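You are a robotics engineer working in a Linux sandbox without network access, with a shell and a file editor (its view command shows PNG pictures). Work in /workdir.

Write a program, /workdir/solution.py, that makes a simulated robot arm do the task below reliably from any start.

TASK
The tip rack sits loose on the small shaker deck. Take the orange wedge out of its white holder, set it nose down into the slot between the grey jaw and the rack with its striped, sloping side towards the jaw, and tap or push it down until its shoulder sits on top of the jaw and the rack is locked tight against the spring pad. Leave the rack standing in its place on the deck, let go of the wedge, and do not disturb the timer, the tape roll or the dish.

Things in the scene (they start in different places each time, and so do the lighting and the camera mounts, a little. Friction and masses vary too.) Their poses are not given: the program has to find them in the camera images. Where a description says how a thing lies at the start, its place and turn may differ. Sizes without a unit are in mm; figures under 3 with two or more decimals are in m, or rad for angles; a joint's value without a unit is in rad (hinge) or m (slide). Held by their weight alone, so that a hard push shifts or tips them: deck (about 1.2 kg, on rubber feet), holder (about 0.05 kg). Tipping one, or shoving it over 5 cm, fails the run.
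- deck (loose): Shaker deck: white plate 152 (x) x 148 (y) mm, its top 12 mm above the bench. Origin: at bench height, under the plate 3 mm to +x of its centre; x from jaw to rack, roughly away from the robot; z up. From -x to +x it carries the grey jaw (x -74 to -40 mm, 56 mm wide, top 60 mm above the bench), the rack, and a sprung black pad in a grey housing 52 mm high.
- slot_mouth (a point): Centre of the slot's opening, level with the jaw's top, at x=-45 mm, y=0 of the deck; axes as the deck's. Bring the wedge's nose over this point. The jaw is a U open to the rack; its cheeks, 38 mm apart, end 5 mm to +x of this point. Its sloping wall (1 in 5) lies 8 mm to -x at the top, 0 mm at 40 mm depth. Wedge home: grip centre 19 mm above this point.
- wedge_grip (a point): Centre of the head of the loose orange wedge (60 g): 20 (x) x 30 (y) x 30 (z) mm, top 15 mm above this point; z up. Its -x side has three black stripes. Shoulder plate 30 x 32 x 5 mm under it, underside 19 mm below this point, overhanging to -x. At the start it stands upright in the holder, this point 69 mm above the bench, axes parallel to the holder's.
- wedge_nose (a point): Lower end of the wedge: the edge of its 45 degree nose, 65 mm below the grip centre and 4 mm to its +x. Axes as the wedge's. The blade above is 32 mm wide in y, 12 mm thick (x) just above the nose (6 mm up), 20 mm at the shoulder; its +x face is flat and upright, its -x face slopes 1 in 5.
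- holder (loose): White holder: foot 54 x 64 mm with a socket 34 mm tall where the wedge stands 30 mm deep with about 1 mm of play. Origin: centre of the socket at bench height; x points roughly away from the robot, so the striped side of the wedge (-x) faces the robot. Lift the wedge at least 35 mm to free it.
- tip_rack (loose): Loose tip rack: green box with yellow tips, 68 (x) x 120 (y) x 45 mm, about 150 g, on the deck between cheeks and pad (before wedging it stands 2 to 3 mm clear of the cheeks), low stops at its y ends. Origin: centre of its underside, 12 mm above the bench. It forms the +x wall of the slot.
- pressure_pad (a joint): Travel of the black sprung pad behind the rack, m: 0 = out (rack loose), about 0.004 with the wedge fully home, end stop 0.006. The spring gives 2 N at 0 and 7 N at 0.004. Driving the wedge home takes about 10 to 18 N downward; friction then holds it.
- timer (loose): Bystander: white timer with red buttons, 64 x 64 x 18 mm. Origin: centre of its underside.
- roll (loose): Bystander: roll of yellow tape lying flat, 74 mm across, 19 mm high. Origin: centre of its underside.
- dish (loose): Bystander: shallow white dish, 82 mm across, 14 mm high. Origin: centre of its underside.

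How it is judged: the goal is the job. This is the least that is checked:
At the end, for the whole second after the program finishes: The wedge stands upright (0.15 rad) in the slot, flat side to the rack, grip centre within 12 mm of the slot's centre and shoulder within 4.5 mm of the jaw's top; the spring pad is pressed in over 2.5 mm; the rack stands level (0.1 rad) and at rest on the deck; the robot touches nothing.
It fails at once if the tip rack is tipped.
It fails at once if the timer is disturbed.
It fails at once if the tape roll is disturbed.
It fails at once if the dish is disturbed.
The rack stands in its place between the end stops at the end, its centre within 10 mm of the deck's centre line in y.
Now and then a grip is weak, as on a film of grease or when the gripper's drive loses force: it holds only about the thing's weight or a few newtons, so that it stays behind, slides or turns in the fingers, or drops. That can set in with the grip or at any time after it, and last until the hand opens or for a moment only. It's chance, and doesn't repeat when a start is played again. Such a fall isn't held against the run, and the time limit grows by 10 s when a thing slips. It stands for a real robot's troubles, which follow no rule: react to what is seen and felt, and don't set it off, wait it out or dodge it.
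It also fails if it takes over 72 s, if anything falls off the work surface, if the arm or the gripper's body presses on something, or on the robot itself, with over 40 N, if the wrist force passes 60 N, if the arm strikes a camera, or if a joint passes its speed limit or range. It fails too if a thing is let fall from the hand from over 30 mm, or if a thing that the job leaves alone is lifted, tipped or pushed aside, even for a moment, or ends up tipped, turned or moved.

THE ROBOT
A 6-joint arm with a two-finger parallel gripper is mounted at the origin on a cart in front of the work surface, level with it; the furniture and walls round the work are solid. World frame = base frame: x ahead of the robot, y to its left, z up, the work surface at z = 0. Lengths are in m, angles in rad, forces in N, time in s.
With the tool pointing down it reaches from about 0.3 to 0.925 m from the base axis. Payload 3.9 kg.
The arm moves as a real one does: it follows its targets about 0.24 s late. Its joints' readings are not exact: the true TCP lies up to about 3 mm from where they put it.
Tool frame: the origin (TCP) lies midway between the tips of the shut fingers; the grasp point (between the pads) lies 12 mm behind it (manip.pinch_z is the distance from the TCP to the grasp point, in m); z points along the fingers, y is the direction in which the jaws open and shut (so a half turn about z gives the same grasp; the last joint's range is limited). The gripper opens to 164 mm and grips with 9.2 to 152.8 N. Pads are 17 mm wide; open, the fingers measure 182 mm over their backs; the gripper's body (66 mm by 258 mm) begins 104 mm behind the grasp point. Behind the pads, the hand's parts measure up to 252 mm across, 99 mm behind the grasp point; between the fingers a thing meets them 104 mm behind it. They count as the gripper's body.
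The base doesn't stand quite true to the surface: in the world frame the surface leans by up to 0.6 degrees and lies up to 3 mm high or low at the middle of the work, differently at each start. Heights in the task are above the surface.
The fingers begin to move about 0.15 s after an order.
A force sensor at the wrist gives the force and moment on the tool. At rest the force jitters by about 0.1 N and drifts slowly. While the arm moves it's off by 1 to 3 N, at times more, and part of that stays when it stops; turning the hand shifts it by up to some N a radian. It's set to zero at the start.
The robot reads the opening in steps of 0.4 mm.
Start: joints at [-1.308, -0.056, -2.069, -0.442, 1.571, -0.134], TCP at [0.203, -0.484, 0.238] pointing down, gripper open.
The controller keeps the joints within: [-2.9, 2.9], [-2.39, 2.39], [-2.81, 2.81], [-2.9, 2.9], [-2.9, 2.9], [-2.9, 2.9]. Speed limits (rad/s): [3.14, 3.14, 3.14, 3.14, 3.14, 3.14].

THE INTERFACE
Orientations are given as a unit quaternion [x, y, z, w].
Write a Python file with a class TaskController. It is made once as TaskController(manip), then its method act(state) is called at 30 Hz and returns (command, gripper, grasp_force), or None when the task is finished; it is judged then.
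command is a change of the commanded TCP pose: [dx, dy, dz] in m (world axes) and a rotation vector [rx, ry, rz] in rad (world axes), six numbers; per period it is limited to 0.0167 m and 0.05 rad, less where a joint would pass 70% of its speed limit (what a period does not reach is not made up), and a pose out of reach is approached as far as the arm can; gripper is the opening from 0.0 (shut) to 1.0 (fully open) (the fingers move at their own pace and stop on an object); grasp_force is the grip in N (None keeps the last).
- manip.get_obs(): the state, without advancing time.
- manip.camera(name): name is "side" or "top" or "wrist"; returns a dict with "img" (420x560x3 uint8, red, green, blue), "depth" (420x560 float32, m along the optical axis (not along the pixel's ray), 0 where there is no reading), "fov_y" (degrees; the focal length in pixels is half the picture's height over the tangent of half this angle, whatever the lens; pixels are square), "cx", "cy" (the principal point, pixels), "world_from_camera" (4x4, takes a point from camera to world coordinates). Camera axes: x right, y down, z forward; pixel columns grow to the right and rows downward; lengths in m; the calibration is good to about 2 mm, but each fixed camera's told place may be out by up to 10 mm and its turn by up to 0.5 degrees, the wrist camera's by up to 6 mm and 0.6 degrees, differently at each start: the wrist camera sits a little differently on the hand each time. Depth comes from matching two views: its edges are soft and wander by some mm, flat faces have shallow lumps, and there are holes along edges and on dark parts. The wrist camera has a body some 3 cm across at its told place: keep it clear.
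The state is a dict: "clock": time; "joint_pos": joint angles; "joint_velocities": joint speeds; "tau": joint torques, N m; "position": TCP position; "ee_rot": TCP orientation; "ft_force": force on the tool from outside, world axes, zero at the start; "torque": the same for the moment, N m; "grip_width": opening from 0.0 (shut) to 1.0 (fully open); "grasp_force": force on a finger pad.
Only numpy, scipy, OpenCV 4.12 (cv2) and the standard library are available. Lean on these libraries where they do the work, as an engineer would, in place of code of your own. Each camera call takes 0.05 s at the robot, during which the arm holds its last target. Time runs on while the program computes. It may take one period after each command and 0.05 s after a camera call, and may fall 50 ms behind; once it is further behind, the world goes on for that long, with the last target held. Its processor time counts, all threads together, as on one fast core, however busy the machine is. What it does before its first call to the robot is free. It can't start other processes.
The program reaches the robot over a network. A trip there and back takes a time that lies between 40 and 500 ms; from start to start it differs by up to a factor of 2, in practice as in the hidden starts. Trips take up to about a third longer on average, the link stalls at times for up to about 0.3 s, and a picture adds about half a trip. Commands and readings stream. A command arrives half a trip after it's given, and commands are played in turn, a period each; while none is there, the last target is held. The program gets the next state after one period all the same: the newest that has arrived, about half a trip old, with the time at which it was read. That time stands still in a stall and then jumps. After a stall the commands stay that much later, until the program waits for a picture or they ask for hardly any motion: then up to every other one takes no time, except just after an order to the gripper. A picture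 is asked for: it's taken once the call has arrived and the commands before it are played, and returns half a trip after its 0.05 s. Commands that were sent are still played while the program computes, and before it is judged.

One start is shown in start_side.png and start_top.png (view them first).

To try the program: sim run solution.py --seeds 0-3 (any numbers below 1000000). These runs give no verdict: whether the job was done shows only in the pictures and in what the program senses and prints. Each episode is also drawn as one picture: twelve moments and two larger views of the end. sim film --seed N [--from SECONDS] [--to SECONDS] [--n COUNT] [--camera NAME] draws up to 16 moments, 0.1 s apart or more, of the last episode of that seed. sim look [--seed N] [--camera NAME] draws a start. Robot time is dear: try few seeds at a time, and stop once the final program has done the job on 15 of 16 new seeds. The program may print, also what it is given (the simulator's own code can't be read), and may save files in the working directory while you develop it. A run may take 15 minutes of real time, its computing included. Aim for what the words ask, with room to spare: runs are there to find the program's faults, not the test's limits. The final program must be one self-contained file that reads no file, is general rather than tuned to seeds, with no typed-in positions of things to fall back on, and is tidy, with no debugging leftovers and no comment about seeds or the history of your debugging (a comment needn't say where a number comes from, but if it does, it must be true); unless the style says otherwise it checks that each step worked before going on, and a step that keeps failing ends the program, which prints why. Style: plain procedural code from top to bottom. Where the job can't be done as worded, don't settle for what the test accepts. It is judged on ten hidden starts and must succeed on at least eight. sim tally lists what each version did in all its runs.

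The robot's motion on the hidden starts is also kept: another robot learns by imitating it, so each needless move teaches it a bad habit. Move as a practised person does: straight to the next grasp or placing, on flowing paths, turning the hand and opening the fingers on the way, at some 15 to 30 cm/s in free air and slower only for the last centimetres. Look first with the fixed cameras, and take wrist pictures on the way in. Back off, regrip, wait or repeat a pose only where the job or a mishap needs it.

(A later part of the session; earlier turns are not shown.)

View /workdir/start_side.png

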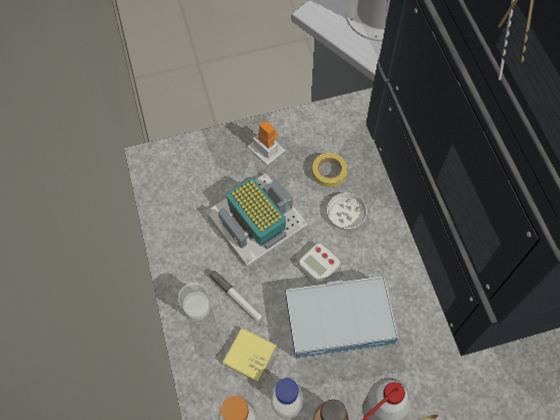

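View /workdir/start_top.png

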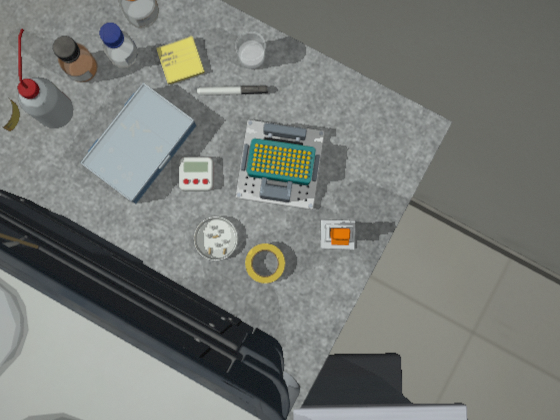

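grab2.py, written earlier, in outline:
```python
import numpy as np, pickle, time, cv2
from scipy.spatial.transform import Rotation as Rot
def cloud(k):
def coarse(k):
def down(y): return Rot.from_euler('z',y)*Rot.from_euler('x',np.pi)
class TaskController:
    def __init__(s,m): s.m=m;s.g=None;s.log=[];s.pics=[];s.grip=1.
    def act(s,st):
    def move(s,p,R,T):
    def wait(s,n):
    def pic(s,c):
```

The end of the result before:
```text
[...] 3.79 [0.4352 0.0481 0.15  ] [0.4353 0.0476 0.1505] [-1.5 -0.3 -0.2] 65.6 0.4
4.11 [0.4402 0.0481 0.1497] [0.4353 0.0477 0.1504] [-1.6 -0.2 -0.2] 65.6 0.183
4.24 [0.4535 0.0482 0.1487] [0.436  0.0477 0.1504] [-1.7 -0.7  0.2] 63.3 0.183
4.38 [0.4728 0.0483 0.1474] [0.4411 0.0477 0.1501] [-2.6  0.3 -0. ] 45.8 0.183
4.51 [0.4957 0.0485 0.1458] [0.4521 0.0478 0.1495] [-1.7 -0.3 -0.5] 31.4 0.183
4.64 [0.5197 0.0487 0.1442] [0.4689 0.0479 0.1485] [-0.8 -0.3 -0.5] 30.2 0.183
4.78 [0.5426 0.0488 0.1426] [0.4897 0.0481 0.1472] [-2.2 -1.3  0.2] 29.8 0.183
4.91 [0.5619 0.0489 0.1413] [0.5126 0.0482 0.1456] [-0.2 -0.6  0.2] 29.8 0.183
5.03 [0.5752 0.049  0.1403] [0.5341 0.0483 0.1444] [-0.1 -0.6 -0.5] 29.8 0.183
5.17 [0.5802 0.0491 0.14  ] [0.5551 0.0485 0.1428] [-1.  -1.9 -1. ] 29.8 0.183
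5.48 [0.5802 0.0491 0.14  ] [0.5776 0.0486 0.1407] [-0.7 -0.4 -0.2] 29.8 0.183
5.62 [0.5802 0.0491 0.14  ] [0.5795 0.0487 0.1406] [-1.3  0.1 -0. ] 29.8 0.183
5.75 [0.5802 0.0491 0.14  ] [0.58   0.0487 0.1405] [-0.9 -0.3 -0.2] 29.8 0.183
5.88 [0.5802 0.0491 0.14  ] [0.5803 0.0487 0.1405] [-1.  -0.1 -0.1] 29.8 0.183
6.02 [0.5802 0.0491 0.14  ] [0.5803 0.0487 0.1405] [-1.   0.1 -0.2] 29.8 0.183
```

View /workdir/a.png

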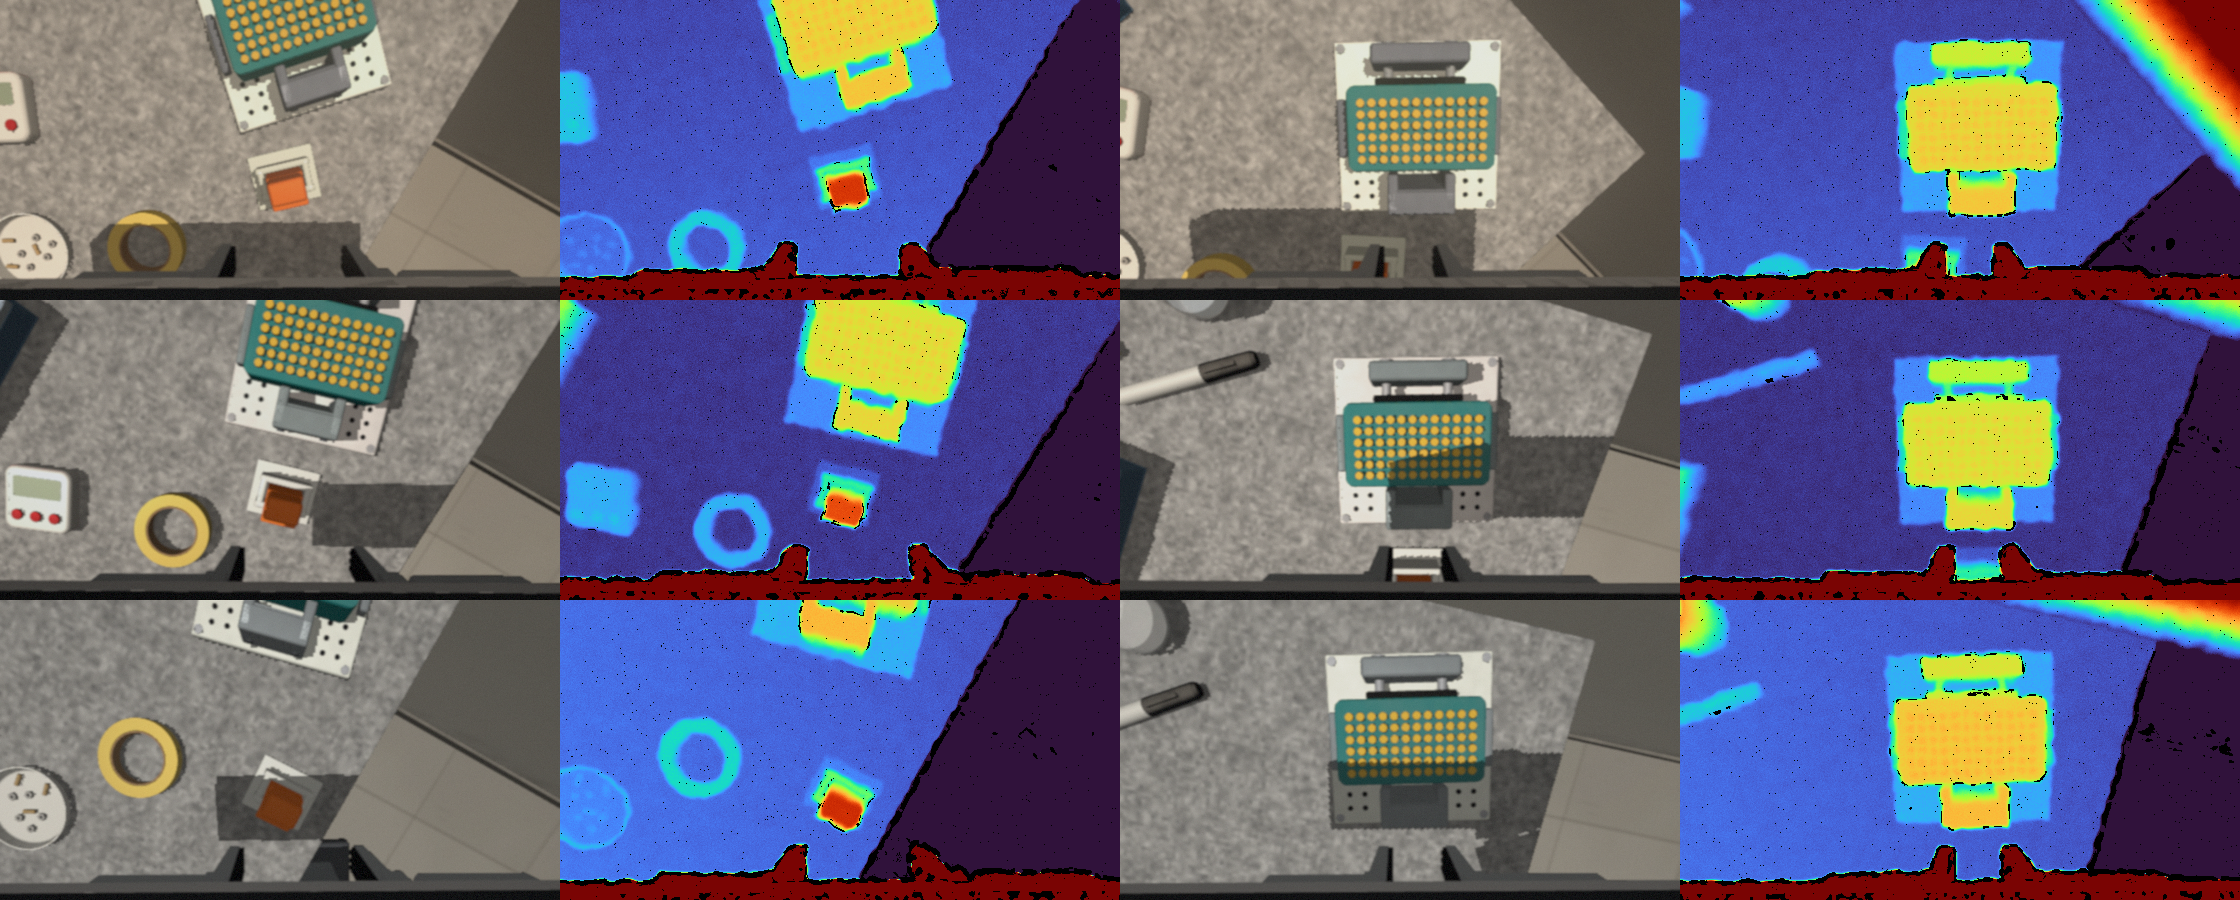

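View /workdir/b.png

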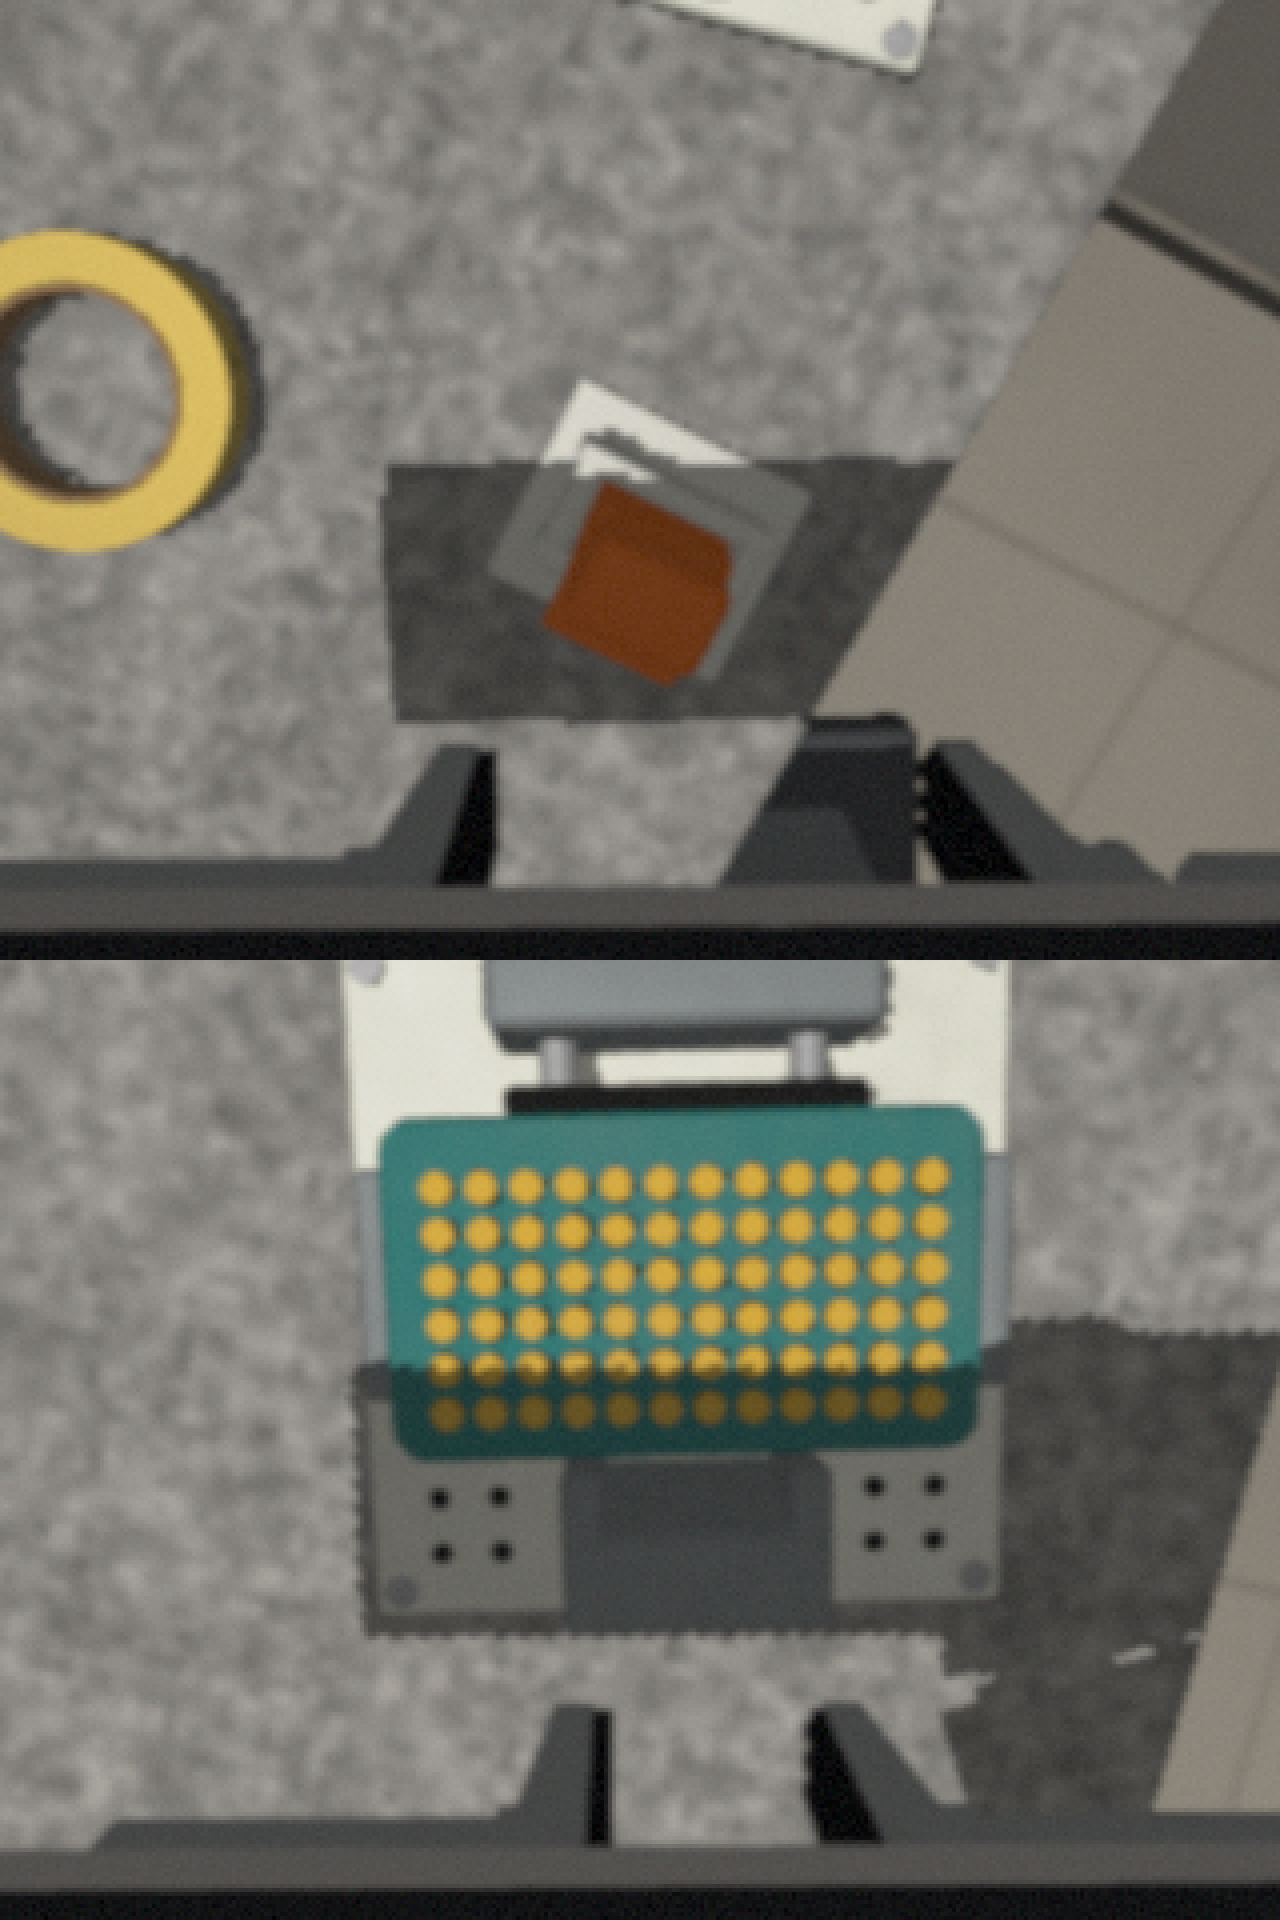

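```bash
cd /workdir; cat > v.py <<'E'
import pickle,glob,cv2,numpy as np
from grab2 import *
np.set_printoptions(precision=4,suppress=True,linewidth=160)
fs=sorted(glob.glob('data/h_*.pkl'));rows=[]
for f in fs:
    log,pics=pickle.load(open(f,'rb'));r=[]
    for k in (pics[2],pics[4]):
        st=k['st'];R=Rot.from_quat(st['ee_rot']).as_matrix();P=cloud(k);Q=(P-st['position'])@R
        T=k['world_from_camera'];print((T[:3,3]-st['position'])@R,(R.T@T[:3,:3]).ravel().round(4),st['grip_width']*164)
        m=(abs(P[...,2])<.012)&(k['depth']>0);A=np.c_[P[m][:,:2]-[.55,.05],np.ones(m.sum())];z=P[m][:,2]
        for i in range(3):
            c=np.linalg.lstsq(A,z,rcond=None)[0];e=z-A@c;ok=abs(e)<2*e.std();A=A[ok];z=z[ok]
        print(' plane',c,e.std(), 'body depth',np.median(k['depth'][330:400,150:400][k['depth'][330:400,150:400]>0]), (k['depth'][330:400]>0).mean())
        h=cv2.applyColorMap(np.clip((k['depth']-.1)/.17*255,0,255).astype('u1'),cv2.COLORMAP_TURBO);h[k['depth']==0]=0
        r+=[np.vstack([cv2.resize(x[230:310,190:390],None,fx=5,fy=4,interpolation=0) for x in (cv2.convertScaleAbs(k['img'][...,::-1],alpha=1.6),h)])]
    rows.append(np.hstack(r))
cv2.imwrite('a.png',np.vstack(rows))
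k=pics[2]
np.set_printoptions(linewidth=250)
print((k['depth'][242:290:2,218:250:1]*1000).round().astype(int))
E
python3 v.py
```

View /workdir/a.png

View /workdir/pics/film_9_0.png

```text
[ 0.0708 -0.01   -0.234 ] [-0.0006 -0.9787 -0.2051  1.     -0.0005 -0.0002  0.0001 -0.2051  0.9787] 65.6459831768865
 plane [-0.0145 -0.0014  0.0001] 0.0008445735256825781 body depth 0.07094992 0.8202295918367347
[ 0.0708 -0.0101 -0.234 ] [-0.0005 -0.9788 -0.205   1.     -0.0005 -0.0002  0.0001 -0.205   0.9788] 29.839083262221138
 plane [-0.0141 -0.0025 -0.0002] 0.0008187688501566949 body depth 0.07023541 0.8169387755102041
[ 0.0708 -0.01   -0.234 ] [-0.0005 -0.9787 -0.2051  1.     -0.0005 -0.0002  0.0001 -0.2051  0.9787] 65.6459831768865
 plane [-0.0006 -0.0006 -0.0041] 0.0008576280449915405 body depth 0.074602485 0.8255102040816327
[ 0.0708 -0.0101 -0.234 ] [-0.0005 -0.9788 -0.205   1.     -0.0005 -0.0002  0.0001 -0.205   0.9788] 29.839083262221138
 plane [-0.0012 -0.0003 -0.0046] 0.0008615576873092929 body depth 0.074729115 0.8249234693877551
[ 0.0708 -0.01   -0.234 ] [-0.0006 -0.9787 -0.2052  1.     -0.0006 -0.0002  0.0001 -0.2052  0.9787] 65.6459831768865
 plane [-0.0054  0.0108  0.0021] 0.0008098624428050826 body depth 0.0719129 0.8201275510204081
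[ 0.0708 -0.0101 -0.2341] [-0.0005 -0.9788 -0.205   1.     -0.0005 -0.0003  0.0002 -0.205   0.9788] 29.839083262221138
 plane [-0.0016  0.0111  0.0016] 0.0007574125879183176 body depth 0.07215006 0.8229081632653061
[[394 395 393 394 394 395 395 394 394 395 394 394 395 394 395 394 394 393 394 395 396 393 395 394 396 394 395 395 396 395 396 395]
 [395 396 396 395 395 395 394 396 395 394 392 390 389 386 382 382 383 383 384 382 382 384 384 385 389 390 389 389 388 389 391 393]
 [394 395 396 396 397 396 395 395 390 382   0   0   0   0   0   0   0   0   0   0   0   0   0 338 349 353 351 348 349 359   0 386]
 [396 396 396 396 397 396 393 383 364   0   0   0   0   0 247 245 246 245 247 247 250 254 263 274 283 283 284   0   0   0 352   0]
 [396 398 397 396 396 391 377 353   0   0   0   0 238 235 232 233 233 234 232 233 234 234 237 241 242 245 250   0   0   0   0   0]
 [397 397 397 395 389 375   0   0   0   0 239 233 228 228 228 227 228 228 229 229 229 229 230 230 232 233 242   0   0   0   0   0]
 [395 395 395 390   0   0   0 269 245 231 225 223 223 224 224 222 224 225 225 225 225 226 226 226 227 232 243   0   0   0   0   0]
 [397 393 383   0   0   0 262 240 227 222 220 220 219 219 218 219 220 220 219   0   0 222 223 222 226 230 245   0   0   0   0 388]
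 [385   0   0   0   0   0   0 221 217 215 215 216 215 214 215 215 215 216 216   0   0 218 218 218 223 234   0   0   0 358 382 392]
 [  0   0   0   0   0 223 217 214 213 211 211 211 212 210 211 213 211 212   0   0   0 213 215 217 223 235 260   0   0 368 390 396]
 [  0   0   0 222 215 211 210 209 211 209 209 208 208 208 208 209 208   0   0   0 210 210 213 218 223 236 262   0   0 371 390 397]
 [  0   0 215 209 207 207 207 207 206 205 205 206 204 205 205 205 206   0   0   0   0 210 213 216 222 236 258   0   0   0 386 397]
 [218 209 205 204 203 203 204 204 203 203 203 202 203 202 204 202 204 204 204   0   0   0   0 215 222 234 253   0   0   0   0 394]
 [205 203 200 200 201 199 200 201 200 201 199 199 200 200 199 199 200 200   0   0   0   0   0   0 222 232 251   0   0 357 383 395]
 [196 193 195 194 196 196 196 197 197 197 196 196 197 197 197 198 197 198 199 202 202   0   0   0   0 233   0   0   0 366 393 399]
 [184 185 186 185 187 188 187 187 187 188 190 192 193 193 194 193 195 196 197 197 200 203 206 214 220 232 256   0 340 378 395 400]
 [177 177 178 178 179 177 176 177 178 180 185 188 188 190 190 190 192 193 194 195 199 202 207 213 224 241 272 320 366 391 400 401]
 [173 174 173 174 175 173 174 173 175 176 179 183 185 186 187 187 188 190 193 196 199 202 208 217 230 255   0 350 385 399 401 402]
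 [171 171 170 171 169 169 168 169 169 170 171 171 171 172 173 174 176 182 186 192 198   0   0   0 234   0   0   0 368 371 372 371]
 [  0   0   0 143 142 141 140 140 140 138 138 138 137 137 138 142 145 152 160   0   0   0   0   0   0   0   0   0   0   0   0   0]
 [119 119 117 115 116 115 115 116 115 116 116 115 117 117 116 119 122 124 128   0   0   0   0   0 140 141 139 137 136 133 134 133]
 [111 110 111 111 110 111 110 110 111 111 111 112 112 110 111 111 112 114 114 116 117 116 115 116 115 115 114 114 113 113 114 112]
 [109 110 109 108 110 108 109 109 109 109 110 109 110 110 111 110 111 111 110 111 110 111 111 111 111 111 111 110 110 110 111 110]
 [108 108 108 109 107 107 107 108 108 108 109 108 108 110 108 109 110 108 110 110 109 110 109 109 109 109 110 108 109 111 109 109]]
```

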